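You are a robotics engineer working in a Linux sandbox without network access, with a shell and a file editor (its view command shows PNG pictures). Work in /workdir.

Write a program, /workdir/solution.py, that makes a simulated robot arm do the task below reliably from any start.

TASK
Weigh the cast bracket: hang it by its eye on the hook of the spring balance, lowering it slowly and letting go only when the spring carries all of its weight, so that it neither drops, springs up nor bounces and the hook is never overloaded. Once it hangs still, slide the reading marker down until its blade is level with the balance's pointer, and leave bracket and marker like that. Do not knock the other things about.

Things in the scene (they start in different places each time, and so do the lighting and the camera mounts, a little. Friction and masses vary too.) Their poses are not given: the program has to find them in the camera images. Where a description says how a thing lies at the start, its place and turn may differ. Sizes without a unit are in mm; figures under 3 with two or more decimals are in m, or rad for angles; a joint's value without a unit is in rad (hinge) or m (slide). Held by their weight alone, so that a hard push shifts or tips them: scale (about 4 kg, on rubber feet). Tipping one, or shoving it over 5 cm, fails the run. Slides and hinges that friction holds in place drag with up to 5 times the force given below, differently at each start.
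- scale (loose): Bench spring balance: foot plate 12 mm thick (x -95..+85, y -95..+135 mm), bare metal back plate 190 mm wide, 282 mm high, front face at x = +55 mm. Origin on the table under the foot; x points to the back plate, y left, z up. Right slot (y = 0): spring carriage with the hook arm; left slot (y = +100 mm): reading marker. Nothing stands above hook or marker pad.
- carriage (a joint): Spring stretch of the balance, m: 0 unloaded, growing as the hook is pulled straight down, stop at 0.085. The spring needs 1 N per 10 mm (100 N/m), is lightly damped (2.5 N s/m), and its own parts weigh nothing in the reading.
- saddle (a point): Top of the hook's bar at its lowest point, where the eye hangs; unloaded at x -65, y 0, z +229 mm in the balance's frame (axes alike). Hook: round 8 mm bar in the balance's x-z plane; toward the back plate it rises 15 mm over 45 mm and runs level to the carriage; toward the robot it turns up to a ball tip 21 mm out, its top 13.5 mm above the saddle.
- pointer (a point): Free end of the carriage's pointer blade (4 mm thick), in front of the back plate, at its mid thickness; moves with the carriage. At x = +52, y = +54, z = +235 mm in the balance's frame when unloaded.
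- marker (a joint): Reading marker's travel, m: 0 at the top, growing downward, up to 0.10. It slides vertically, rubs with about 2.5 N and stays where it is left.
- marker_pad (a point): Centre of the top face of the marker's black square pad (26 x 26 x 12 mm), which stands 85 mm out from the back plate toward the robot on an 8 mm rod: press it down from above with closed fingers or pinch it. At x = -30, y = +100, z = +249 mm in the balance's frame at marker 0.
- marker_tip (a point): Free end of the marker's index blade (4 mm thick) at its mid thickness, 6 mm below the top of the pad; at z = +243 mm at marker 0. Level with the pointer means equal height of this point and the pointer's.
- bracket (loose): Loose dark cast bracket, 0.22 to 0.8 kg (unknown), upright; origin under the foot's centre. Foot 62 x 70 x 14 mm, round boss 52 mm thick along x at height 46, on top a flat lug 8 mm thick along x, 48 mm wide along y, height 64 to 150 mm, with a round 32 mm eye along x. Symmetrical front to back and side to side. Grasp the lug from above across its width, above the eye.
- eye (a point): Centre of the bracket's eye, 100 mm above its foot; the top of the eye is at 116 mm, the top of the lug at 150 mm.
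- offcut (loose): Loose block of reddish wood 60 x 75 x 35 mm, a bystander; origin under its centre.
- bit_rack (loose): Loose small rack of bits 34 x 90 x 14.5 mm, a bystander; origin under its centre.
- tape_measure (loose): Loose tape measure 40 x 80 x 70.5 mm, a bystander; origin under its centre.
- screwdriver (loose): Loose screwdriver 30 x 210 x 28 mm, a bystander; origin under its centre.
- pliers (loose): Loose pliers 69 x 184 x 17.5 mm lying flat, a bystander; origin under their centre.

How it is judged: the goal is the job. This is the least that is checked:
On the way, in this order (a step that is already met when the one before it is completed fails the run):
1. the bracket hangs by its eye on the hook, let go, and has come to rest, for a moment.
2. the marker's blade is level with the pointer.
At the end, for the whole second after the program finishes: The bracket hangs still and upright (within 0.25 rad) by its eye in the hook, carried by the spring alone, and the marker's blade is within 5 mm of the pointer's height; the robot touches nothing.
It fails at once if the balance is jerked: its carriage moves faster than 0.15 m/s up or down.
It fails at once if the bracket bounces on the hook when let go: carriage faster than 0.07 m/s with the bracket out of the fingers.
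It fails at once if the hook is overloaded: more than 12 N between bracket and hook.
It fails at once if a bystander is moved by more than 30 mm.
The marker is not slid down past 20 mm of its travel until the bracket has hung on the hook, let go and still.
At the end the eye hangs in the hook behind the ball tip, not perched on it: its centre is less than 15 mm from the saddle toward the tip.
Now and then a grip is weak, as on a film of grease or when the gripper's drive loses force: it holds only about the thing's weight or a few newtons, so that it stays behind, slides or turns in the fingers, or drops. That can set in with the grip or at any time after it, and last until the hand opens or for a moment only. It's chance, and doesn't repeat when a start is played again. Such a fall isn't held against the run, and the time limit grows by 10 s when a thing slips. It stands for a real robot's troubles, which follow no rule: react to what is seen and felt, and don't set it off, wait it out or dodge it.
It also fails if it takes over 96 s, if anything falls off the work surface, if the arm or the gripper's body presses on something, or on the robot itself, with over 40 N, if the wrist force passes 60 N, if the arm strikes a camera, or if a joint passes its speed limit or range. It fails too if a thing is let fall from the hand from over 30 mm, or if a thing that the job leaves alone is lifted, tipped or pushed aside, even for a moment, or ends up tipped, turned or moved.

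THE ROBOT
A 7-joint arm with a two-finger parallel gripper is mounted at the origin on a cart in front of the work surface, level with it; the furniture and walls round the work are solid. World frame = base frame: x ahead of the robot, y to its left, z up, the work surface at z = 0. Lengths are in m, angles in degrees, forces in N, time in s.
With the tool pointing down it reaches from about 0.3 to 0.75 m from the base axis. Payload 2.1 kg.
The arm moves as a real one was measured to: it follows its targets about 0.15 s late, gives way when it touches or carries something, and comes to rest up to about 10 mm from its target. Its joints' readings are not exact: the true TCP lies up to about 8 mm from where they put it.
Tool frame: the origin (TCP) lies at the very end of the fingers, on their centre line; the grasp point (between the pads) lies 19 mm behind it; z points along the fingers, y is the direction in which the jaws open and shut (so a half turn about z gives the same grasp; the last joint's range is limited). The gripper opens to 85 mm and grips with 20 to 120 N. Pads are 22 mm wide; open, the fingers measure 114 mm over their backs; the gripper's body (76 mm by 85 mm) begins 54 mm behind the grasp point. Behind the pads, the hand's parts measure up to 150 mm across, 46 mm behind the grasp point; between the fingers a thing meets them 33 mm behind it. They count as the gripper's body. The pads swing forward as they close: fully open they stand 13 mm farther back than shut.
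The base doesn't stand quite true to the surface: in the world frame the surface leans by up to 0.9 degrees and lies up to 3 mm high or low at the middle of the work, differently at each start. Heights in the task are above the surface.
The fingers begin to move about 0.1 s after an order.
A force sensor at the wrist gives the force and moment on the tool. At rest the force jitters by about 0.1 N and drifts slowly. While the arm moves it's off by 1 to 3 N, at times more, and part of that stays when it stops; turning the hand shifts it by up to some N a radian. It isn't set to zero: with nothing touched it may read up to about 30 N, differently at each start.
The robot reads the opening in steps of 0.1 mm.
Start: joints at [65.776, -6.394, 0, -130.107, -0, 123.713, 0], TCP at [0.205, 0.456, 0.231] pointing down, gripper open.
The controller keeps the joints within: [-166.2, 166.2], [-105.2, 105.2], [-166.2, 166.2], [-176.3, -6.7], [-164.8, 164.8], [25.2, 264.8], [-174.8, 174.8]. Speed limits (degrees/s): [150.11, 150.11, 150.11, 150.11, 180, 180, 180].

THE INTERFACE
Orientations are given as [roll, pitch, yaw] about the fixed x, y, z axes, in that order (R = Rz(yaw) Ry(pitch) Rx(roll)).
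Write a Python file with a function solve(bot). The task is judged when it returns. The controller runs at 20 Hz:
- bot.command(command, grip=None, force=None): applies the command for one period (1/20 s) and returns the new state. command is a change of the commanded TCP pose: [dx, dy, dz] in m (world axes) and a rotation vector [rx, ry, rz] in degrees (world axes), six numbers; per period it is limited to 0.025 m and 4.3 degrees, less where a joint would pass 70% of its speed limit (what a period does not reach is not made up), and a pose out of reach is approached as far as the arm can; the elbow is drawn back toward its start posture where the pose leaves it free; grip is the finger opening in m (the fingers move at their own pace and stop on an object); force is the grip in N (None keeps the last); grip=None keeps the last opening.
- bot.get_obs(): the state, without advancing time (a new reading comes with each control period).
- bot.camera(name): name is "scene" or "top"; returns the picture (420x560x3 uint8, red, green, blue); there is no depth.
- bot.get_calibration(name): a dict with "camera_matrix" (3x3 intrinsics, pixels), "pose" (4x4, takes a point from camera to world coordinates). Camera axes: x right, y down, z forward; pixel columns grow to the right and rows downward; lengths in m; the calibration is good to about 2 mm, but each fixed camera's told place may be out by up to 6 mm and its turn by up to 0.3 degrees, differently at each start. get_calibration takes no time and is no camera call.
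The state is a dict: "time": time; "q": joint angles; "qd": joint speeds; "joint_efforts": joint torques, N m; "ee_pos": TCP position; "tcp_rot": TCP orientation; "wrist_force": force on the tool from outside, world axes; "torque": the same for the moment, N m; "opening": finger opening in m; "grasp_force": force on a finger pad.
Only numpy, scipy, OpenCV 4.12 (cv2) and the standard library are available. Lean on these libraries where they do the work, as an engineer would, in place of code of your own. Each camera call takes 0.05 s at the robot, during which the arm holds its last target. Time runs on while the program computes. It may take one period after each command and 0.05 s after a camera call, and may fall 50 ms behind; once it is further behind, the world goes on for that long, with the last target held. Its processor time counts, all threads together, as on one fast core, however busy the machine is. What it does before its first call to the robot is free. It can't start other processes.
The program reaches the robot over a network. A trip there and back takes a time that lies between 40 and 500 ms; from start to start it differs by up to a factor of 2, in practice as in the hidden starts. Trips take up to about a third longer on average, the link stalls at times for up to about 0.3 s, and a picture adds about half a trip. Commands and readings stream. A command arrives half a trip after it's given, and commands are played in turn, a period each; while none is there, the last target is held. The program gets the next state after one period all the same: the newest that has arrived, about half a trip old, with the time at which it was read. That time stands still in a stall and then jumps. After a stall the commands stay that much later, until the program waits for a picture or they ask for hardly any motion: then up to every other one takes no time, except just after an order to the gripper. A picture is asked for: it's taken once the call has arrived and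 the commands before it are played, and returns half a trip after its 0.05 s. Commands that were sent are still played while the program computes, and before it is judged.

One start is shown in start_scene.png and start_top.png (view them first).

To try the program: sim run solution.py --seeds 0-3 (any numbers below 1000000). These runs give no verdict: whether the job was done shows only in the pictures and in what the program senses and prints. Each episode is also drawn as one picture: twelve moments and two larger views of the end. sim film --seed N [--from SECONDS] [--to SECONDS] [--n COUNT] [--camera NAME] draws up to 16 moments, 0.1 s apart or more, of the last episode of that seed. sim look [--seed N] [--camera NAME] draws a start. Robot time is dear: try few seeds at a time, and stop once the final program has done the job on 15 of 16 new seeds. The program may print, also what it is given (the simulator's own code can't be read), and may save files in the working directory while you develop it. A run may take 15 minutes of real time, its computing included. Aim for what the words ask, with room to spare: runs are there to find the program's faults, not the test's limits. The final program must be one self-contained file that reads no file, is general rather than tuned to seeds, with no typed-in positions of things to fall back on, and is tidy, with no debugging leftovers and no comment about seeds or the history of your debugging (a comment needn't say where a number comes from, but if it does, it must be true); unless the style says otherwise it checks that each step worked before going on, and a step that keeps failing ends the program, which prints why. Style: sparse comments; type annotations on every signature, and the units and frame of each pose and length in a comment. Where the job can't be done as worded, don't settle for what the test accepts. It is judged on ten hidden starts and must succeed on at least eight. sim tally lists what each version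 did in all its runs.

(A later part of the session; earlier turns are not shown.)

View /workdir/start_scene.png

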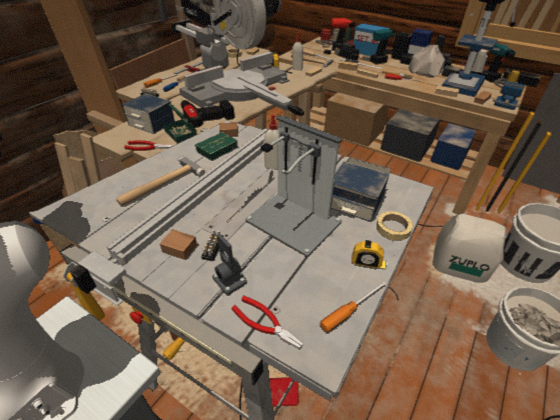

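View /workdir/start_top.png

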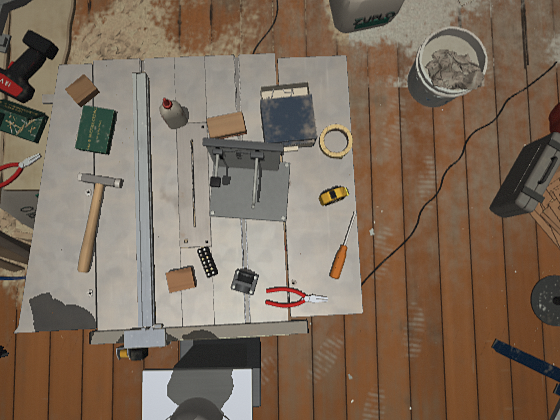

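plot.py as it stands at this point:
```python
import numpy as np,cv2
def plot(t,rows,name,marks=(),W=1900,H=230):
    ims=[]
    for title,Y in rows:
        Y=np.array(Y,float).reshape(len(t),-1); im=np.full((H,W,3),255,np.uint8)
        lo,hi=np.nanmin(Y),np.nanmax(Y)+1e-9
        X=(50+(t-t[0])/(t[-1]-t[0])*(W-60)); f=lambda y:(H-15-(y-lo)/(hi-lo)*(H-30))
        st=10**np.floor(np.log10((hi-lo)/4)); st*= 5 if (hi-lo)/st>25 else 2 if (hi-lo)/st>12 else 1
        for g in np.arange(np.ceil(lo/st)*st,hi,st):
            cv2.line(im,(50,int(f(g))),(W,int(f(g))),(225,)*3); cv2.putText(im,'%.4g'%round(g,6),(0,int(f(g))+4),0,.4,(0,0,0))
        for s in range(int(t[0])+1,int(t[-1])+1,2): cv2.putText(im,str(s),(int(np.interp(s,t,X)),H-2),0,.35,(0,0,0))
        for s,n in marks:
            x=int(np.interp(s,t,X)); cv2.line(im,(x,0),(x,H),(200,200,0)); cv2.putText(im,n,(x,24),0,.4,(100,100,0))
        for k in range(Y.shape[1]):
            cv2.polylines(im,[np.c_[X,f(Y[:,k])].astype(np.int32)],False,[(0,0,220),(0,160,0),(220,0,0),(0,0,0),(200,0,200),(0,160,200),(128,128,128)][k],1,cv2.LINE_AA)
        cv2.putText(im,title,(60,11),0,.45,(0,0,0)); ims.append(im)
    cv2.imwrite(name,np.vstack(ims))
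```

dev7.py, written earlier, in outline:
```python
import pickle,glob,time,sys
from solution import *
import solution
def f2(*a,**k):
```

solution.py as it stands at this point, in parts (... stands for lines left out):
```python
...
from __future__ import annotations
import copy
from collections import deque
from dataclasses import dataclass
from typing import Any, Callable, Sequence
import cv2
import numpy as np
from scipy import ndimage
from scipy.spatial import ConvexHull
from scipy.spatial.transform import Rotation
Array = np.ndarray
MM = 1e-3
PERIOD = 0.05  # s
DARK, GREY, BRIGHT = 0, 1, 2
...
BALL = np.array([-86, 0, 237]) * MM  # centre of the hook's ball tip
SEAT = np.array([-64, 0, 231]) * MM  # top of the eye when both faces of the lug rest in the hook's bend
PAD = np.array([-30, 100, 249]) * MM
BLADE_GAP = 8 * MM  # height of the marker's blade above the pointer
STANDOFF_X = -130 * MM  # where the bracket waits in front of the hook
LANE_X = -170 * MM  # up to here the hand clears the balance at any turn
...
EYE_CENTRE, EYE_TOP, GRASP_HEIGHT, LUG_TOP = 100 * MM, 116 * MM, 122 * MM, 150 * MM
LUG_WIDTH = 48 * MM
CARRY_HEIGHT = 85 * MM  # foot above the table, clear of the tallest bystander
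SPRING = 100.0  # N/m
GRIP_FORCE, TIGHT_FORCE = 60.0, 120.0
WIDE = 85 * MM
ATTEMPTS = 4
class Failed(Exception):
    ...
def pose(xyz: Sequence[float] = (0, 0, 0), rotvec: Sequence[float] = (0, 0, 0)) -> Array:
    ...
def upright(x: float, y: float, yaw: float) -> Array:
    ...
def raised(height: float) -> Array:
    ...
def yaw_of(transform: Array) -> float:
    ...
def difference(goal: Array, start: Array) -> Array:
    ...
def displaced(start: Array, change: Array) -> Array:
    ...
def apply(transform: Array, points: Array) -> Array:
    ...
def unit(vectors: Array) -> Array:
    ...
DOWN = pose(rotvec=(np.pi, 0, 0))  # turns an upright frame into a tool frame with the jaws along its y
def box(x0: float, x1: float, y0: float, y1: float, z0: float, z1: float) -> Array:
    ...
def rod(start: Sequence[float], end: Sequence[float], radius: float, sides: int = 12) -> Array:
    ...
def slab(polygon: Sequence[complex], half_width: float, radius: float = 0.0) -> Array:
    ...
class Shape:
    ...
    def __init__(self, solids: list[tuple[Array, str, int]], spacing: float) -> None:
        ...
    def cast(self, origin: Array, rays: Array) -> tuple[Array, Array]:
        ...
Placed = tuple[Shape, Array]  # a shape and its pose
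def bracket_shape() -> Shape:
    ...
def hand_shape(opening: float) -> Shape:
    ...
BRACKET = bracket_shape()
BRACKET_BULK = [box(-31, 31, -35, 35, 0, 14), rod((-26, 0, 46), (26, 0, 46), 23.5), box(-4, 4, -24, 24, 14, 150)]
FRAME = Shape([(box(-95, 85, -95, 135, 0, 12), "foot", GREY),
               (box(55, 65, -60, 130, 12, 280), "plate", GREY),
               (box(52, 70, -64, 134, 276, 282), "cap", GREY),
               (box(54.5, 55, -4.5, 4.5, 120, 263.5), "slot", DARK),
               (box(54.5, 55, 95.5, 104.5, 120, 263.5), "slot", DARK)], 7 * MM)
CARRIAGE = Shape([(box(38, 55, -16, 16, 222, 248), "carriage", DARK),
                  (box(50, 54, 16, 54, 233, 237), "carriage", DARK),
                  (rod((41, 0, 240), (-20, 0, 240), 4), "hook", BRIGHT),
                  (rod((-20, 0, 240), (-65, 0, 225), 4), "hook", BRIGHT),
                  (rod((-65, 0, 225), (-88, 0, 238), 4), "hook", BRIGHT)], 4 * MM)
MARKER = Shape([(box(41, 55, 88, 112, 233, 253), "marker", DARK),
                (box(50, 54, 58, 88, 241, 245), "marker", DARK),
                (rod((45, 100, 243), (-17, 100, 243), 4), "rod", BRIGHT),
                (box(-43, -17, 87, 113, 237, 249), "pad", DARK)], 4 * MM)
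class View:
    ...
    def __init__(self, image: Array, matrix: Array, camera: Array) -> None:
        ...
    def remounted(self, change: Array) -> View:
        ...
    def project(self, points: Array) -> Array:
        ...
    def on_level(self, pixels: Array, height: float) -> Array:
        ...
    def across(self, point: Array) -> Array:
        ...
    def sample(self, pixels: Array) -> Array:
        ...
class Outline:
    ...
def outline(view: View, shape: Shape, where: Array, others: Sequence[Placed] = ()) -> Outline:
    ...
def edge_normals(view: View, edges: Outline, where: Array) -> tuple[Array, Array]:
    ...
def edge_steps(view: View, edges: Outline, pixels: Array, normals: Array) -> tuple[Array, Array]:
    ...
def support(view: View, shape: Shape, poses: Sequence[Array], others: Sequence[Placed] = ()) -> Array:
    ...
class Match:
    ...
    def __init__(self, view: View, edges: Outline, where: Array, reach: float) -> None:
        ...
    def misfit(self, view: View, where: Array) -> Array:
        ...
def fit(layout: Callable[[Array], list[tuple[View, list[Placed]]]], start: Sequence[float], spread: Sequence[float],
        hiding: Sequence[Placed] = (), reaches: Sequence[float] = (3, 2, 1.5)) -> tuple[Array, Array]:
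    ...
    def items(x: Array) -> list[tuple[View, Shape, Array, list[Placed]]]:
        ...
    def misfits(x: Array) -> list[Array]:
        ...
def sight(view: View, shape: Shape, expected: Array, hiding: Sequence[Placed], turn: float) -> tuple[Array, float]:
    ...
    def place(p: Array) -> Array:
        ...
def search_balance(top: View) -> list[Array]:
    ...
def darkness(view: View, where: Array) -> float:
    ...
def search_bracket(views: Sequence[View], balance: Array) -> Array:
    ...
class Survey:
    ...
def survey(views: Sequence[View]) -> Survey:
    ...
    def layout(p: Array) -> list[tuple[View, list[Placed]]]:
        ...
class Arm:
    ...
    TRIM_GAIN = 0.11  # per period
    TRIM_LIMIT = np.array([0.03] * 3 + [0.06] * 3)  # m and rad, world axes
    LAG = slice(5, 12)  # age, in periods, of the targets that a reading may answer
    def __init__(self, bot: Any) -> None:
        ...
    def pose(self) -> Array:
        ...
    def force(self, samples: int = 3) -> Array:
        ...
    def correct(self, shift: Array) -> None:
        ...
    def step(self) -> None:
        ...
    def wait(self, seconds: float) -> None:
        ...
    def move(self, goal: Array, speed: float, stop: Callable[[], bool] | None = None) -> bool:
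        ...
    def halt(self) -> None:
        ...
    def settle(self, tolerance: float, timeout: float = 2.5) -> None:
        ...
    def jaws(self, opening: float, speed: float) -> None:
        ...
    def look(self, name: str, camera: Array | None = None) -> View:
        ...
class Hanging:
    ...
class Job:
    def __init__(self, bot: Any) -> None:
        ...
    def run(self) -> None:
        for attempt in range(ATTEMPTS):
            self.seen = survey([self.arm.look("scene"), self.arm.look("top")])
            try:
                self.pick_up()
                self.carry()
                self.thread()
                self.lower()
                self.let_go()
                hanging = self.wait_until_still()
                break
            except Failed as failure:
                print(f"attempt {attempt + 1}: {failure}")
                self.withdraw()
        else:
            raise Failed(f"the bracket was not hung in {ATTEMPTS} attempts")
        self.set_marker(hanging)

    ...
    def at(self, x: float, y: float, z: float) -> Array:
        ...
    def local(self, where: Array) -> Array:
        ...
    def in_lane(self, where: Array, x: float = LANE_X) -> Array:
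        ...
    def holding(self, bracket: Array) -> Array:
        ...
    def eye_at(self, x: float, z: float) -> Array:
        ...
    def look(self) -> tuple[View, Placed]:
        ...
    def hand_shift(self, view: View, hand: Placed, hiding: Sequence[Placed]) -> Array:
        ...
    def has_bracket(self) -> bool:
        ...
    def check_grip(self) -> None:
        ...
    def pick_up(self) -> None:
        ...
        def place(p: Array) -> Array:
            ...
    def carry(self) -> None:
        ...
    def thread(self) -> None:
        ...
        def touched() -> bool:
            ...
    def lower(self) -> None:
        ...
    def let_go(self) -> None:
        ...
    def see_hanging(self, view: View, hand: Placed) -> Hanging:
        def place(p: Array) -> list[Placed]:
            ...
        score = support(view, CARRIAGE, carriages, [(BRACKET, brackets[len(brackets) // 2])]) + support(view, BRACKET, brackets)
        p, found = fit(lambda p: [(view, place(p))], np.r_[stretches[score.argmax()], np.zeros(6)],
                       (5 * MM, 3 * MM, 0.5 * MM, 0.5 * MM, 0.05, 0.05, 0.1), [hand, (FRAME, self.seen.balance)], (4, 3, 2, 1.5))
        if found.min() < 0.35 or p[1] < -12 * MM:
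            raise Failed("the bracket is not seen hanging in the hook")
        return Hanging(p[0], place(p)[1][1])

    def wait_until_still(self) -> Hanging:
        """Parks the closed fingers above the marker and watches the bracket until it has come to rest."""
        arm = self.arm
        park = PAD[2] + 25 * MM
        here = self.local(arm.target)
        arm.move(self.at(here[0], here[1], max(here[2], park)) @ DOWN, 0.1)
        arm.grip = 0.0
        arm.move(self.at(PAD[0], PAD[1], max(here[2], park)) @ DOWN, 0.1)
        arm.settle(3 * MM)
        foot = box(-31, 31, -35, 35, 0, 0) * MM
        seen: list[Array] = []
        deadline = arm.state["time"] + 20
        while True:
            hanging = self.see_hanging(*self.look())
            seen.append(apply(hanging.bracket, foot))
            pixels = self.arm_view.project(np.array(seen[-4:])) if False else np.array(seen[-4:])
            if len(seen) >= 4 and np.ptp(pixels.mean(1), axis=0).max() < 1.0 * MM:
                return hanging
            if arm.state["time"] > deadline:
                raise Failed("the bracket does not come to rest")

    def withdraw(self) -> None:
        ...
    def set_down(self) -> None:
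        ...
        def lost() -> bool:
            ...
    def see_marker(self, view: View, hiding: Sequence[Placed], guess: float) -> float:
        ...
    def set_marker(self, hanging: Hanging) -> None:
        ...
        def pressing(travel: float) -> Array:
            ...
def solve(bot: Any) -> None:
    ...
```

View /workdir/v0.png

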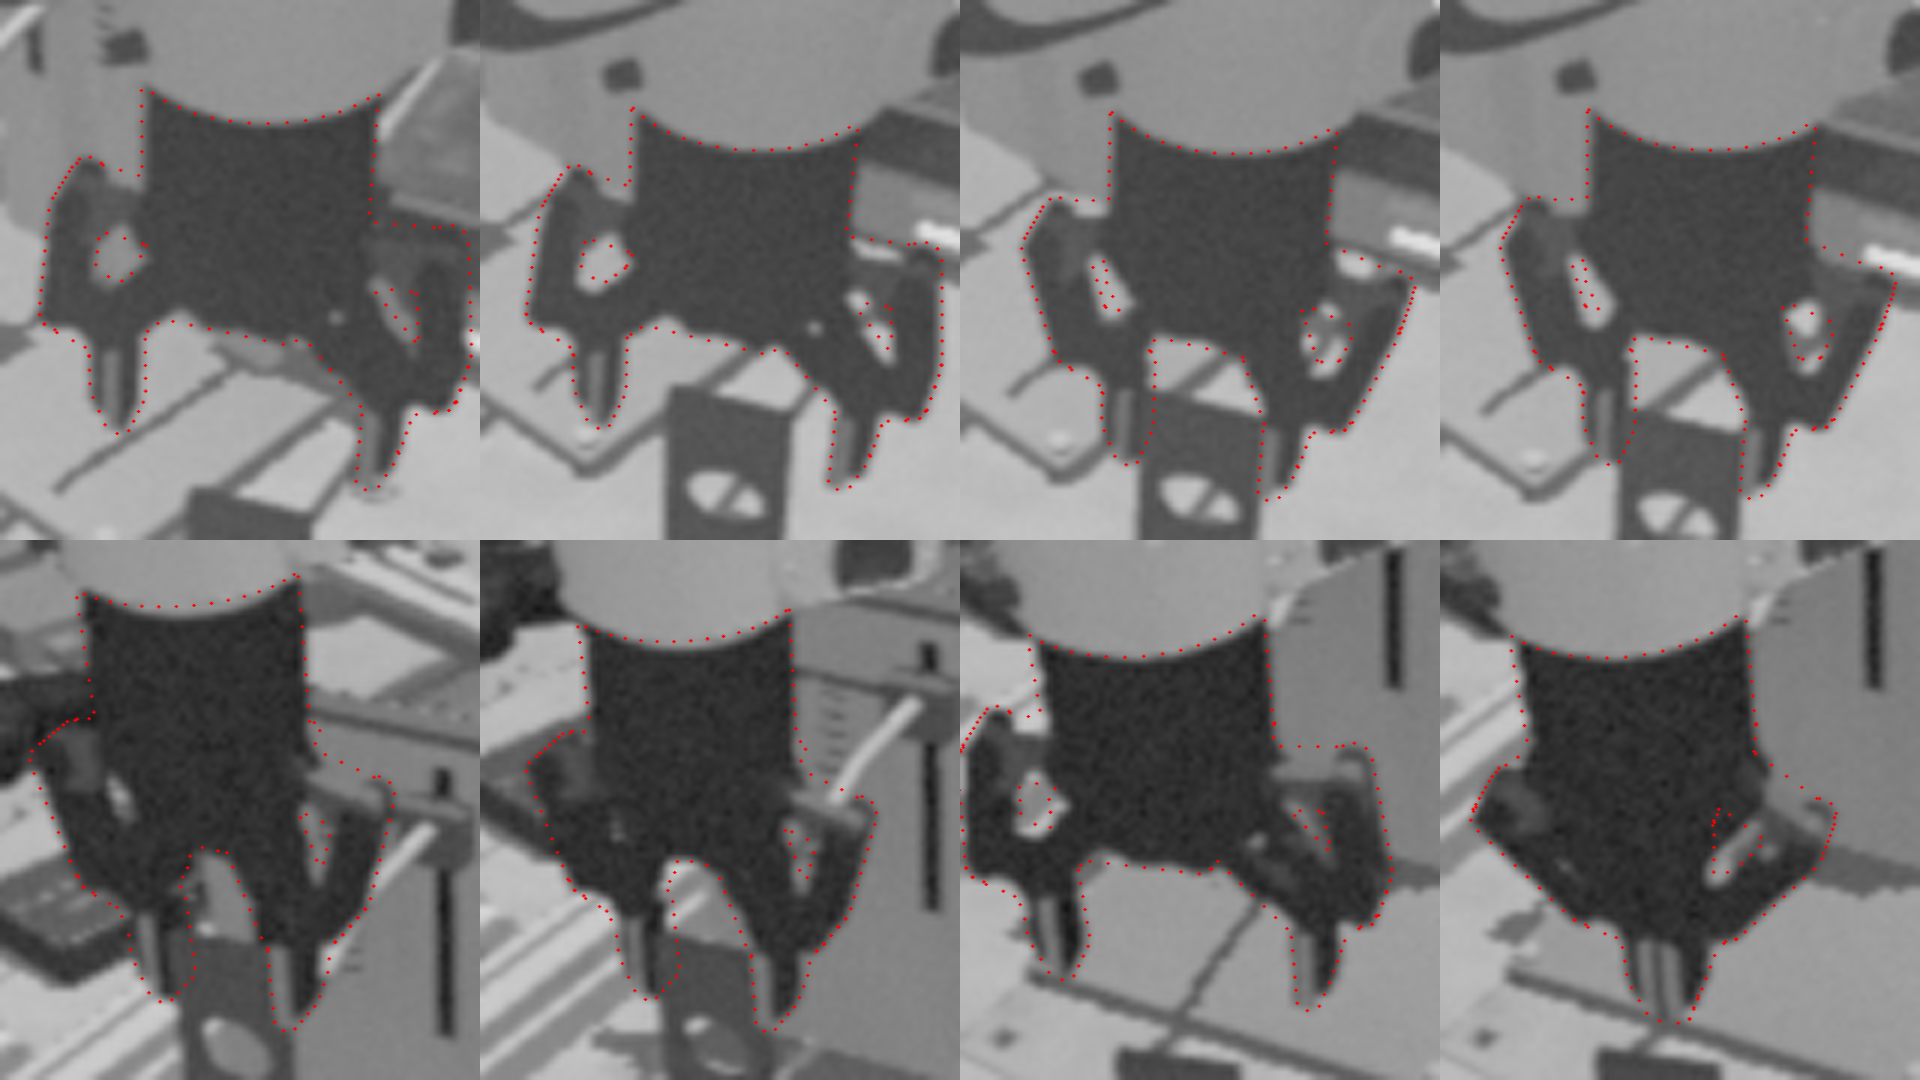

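```bash
cd /workdir; sed -i '/pixels = self.arm_view/d; s/np.ptp(pixels.mean(1), axis=0)/np.ptp(np.mean(seen[-4:], axis=1), axis=0)/' solution.py
cat > wrap_body.py <<'E'

import pickle, traceback
np.set_printoptions(precision=2,suppress=True,linewidth=200)
LOG=dict(steps=[],fits=[],marks=[],views=[]); CUR={}
def _now(): return CUR['job'].arm.state['time']
_step=Arm.step
def _s(self):
    try: _step(self)
    finally: LOG['steps'].append(dict(self.state,target=self.target,pose=self.pose,trim=self.trim,grip=self.grip,due=self.past[7][0]))
Arm.step=_s
_look=Arm.look
def _l(self,*a):
    v=_look(self,*a); LOG['views'].append((self.state['time'],v.grey.astype(np.float16),v.matrix,v.pose)); return v
Arm.look=_l
_fit=fit
def fit(layout,start,spread,hiding=(),reaches=(3,2,1.5)):
    p,q=_fit(layout,start,spread,hiding,reaches)
    names={id(BRACKET):'B',id(FRAME):'F',id(CARRIAGE):'C',id(MARKER):'M'}
    v,pl=layout(p)[0]; f=lambda L:[(names.get(id(s),CUR['job'].arm.state['opening']),T) for s,T in L]
    LOG['fits'].append((_now(),len(LOG['views'])-1,f(pl),f(hiding),p,q))
    if VERBOSE and len(p)<10: print('   %.1f'%_now(),[n for n,_ in f(pl)],p*1e3,q)
    return p,q
def _wrap(n):
    f=getattr(Job,n)
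    def g(self,*a):
        CUR['job']=self; LOG['marks'].append((_now(),n)); r=f(self,*a)
        if n=='pick_up': print('W %.2f'%self.weight,'grasp',self.grasp[:3,3]*1e3,np.degrees(difference(self.grasp,DOWN)[3:]),'err',self.arm.error*1e3)
        if n=='carry': print('grasp',np.degrees(difference(self.grasp,DOWN)[3:]),'err',self.arm.error*1e3)
        if n=='thread': print('loaded-tare %.2f'%(self.arm.force(5)[2]-self.tare[2])); CUR['f']=self.arm.force(5)
        if n=='lower': CUR['F']=self.arm.force(8); CUR['e']=self.local(self.arm.pose@self.grasp@raised(EYE_TOP)); print('eye top',CUR['e']*1e3,'F',CUR['F']-CUR['f'],'Fz-tare %.2f'%(CUR['F'][2]-self.tare[2]))
        if n=='wait_until_still': print('stretch %.1f, at release %.1f'%(r.stretch*1e3,(SEAT[2]-CUR['e'][2])*1e3))
        return r
    setattr(Job,n,g)
for n in 'run pick_up carry thread lower let_go wait_until_still withdraw set_marker'.split(): _wrap(n)
_solve=solve
def solve(bot):
    try: _solve(bot)
    except Exception: print(traceback.format_exc())
    LOG['S']=CUR['job'].seen.balance
    print([(round(t,1),n) for t,n in LOG['marks']],_now())
    f='data/r_%d.pkl'%int(bot.get_calibration('top')['pose'][0,3]*1e7); print(f); pickle.dump(LOG,open(f,'wb'))
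E
cat > mk.sh <<'E'
(cat solution.py; echo "VERBOSE=${V:-0}"; cat wrap_body.py $1) > dev.py
E
cat > show.py <<'E'
import sys,pickle
from plot import *
from dev7 import *
D=pickle.load(open(sys.argv[1],'rb')); L=D['steps']
if len(sys.argv)>3: L=[l for l in L if float(sys.argv[2])<=l['time']<=float(sys.argv[3])]
g=lambda k:np.array([l[k] for l in L]); t=g('time'); R=D['S'][:3,:3]
P=apply(np.linalg.inv(D['S']),g('pose')[:,:3,3])*1e3; T=apply(np.linalg.inv(D['S']),g('target')[:,:3,3])*1e3
E=np.array([difference(l['pose'],l['due']) for l in L]); F=(g('wrist_force')-g('wrist_force')[0])@R
plot(t,[('z',np.c_[P[:,2],T[:,2]]),('xy',np.c_[P[:,:2],T[:,:2]].clip(-200,150)),('err',(E[:,:3]@R*1e3).clip(-8,8)),('trim',g('trim')[:,:3]@R*1e3),('Fz',F[:,2]),('Fxy',F[:,:2].clip(-6,6)),('open',np.c_[g('opening')*1e3,g('grasp_force')]),('rot',np.degrees(E[:,3:]@R).clip(-2,2))],'v0.png',D['marks'],H=210)
N=dict(B=BRACKET,F=FRAME,C=CARRIAGE,M=MARKER); ims=[]
for tt,vi,pl,hid,p,q in D['fits']:
    if len(p)>10 or not t[0]<=tt<=t[-1]+2: continue
    _,gr,K,Pz=D['views'][vi]; v=View(np.dstack([gr]*3),K,Pz); v.grey=gr.astype(np.float32)
    it=[(N[n] if n in N else hand_shape(n),T) for n,T in pl+hid if n!='F']
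    c=v.project(apply(pl[0][1],pl[0][0] and np.array([0,0,.0])) if pl[0][0] not in('B','C','M') else apply(pl[0][1],np.array([0,0,.1]) if pl[0][0]=='B' else np.array([-.02,.03,.2]))).astype(int)
    im=np.zeros((475,475,3),np.uint8); a=draw(v,it,(c[0]-47,c[1]-47,c[0]+48,c[1]+48),5); im[:a.shape[0],:a.shape[1]]=a
    cv2.putText(im,'%.1f %s %s'%(tt,[n for n,_ in pl],q),(5,15),0,.5,(0,255,255)); ims.append(im)
if len(ims)>16: ims=ims[:7]+ims[-9:]
while len(ims)%4: ims.append(ims[0]*0)
if ims: cv2.imwrite('v1.png',np.vstack([np.hstack(ims[i:i+4]) for i in range(0,len(ims),4)]))
E
V=1 sh mk.sh; sim run dev.py --seeds 0-1
```

```text
seed 0: ran (54.67 s, 1.71 s of it while the program computed)
  peaks (forces smoothed over 0.04 s; joint_speed as a share of its limit): {'wrist_N': 7.42, 'joint_speed': 0.3}
  printed:
       6.1 [0.08498700000000001] [ 0.24 -2.8   1.59  1.02  0.04] [0.71]
       12.1 ['B'] [ 0.35  1.47 -0.02  5.82 -7.66 10.92] [0.87]
    W 6.25 grasp [  1.12  -3.2  123.13] [ 0.53  0.35 -0.6 ] err [-1.98 -0.18 -1.99]
       18.7 ['B'] [-2.68 -1.14 -9.76 -2.21  3.46] [0.74]
       18.7 [0.04655] [-1.46  1.36  0.77  0.35 -0.19] [0.47]
    grasp [ 0.01  0.59 -0.8 ] err [-1.5  -1.66 -3.4 ]
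    loaded-tare -6.38
    eye top [-63.67   0.37 170.18] F [0.33 1.12 6.24] Fz-tare -0.14
       39.2 ['C', 'B'] [ 63.42  -1.01  -0.08  -0.18  19.32 -20.15 -14.93] [0.52 0.79]
       39.6 ['C', 'B'] [ 63.42  -0.87  -0.07  -0.17  22.95 -18.85 -12.49] [0.5  0.79]
       40.0 ['C', 'B'] [ 63.3   -0.98  -0.07  -0.16  20.4  -20.38 -14.66] [0.5  0.79]
       40.4 ['C', 'B'] [ 63.46  -0.87  -0.1   -0.19  25.38 -18.71 -13.75] [0.52 0.79]
    stretch 63.5, at release 60.8
       40.8 [0.0] [-0.95  1.05  0.44  0.28 -0.01] [0.5]
       40.8 ['M'] [-0.7] [0.7]
       47.9 ['M'] [65.14] [0.69]
       51.0 ['M'] [71.5] [0.78]
       53.2 ['C', 'B'] [ 63.44  -0.97  -0.06  -0.15  21.08 -17.49 -15.87] [0.51 0.77]
       53.2 ['M'] [72.23] [0.69]
    done: the bracket weighs 6.34 N; blade +0.8 mm below the pointer
    [(0.0, 'run'), (0.5, 'pick_up'), (14.4, 'carry'), (21.5, 'thread'), (26.8, 'lower'), (32.5, 'let_go'), (36.3, 'wait_until_still'), (40.4, 'set_marker')] 53.2
    data/r_4697968.pkl
seed 1: ran (46.9 s, 1.8 s of it while the program computed)
  peaks (forces smoothed over 0.04 s; joint_speed as a share of its limit): {'wrist_N': 14.77, 'joint_speed': 0.23}
  printed:
       5.8 [0.08498700000000001] [ 3.85 -1.68  1.27  1.   -0.25] [0.73]
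       9.5 ['B'] [-0.21 -0.09 -0.02  8.95  2.9   9.17] [0.91]
    W 4.08 grasp [ -2.45  -2.11 122.03] [ 0.52 -0.37 -0.55] err [-3.09  2.83 -0.3 ]
       14.9 ['B'] [ -1.82   1.24  -4.32 -24.26   3.93] [0.81]
       14.9 [0.046683] [-1.04 -0.61  0.95  0.56 -0.03] [0.57]
    grasp [ 0.05  0.96 -0.78] err [-3.77  2.02  0.26]
    loaded-tare -3.93
    eye top [-64.12  -0.53 195.06] F [-0.35 -0.06  3.98] Fz-tare 0.05
       32.5 ['C', 'B'] [ 37.12  -3.74   0.    -0.18 -25.04 -25.8   26.06] [0.88 0.76]
       32.9 ['C', 'B'] [ 37.13  -3.66  -0.    -0.19 -22.25 -23.39  35.04] [0.85 0.79]
       33.2 ['C', 'B'] [ 37.12  -3.55  -0.02  -0.19 -22.77 -25.01  23.81] [0.88 0.79]
       33.6 ['C', 'B'] [ 37.07  -3.53   0.01  -0.17 -25.16 -22.94  24.83] [0.88 0.79]
    stretch 37.1, at release 35.9
       34.0 [0.0] [-1.87 -0.79  0.41  0.41  0.09] [0.63]
       34.0 ['M'] [6.77] [0.76]
       39.9 ['M'] [40.05] [0.78]
       43.0 ['M'] [45.31] [0.76]
       45.4 ['C', 'B'] [ 37.26  -3.6   -0.    -0.18 -23.09 -23.33  31.6 ] [0.85 0.78]
       45.4 ['M'] [44.91] [0.82]
    done: the bracket weighs 3.73 N; blade -0.4 mm below the pointer
    [(0.0, 'run'), (0.5, 'pick_up'), (11.7, 'carry'), (15.7, 'thread'), (21.0, 'lower'), (25.7, 'let_go'), (29.5, 'wait_until_still'), (33.6, 'set_marker')] 45.4167
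    data/r_4874362.pkl
seed 0 drawn, picture: /workdir/pics/film_16_0.png
seed 1 drawn, picture: /workdir/pics/film_16_1.png
2 run
```

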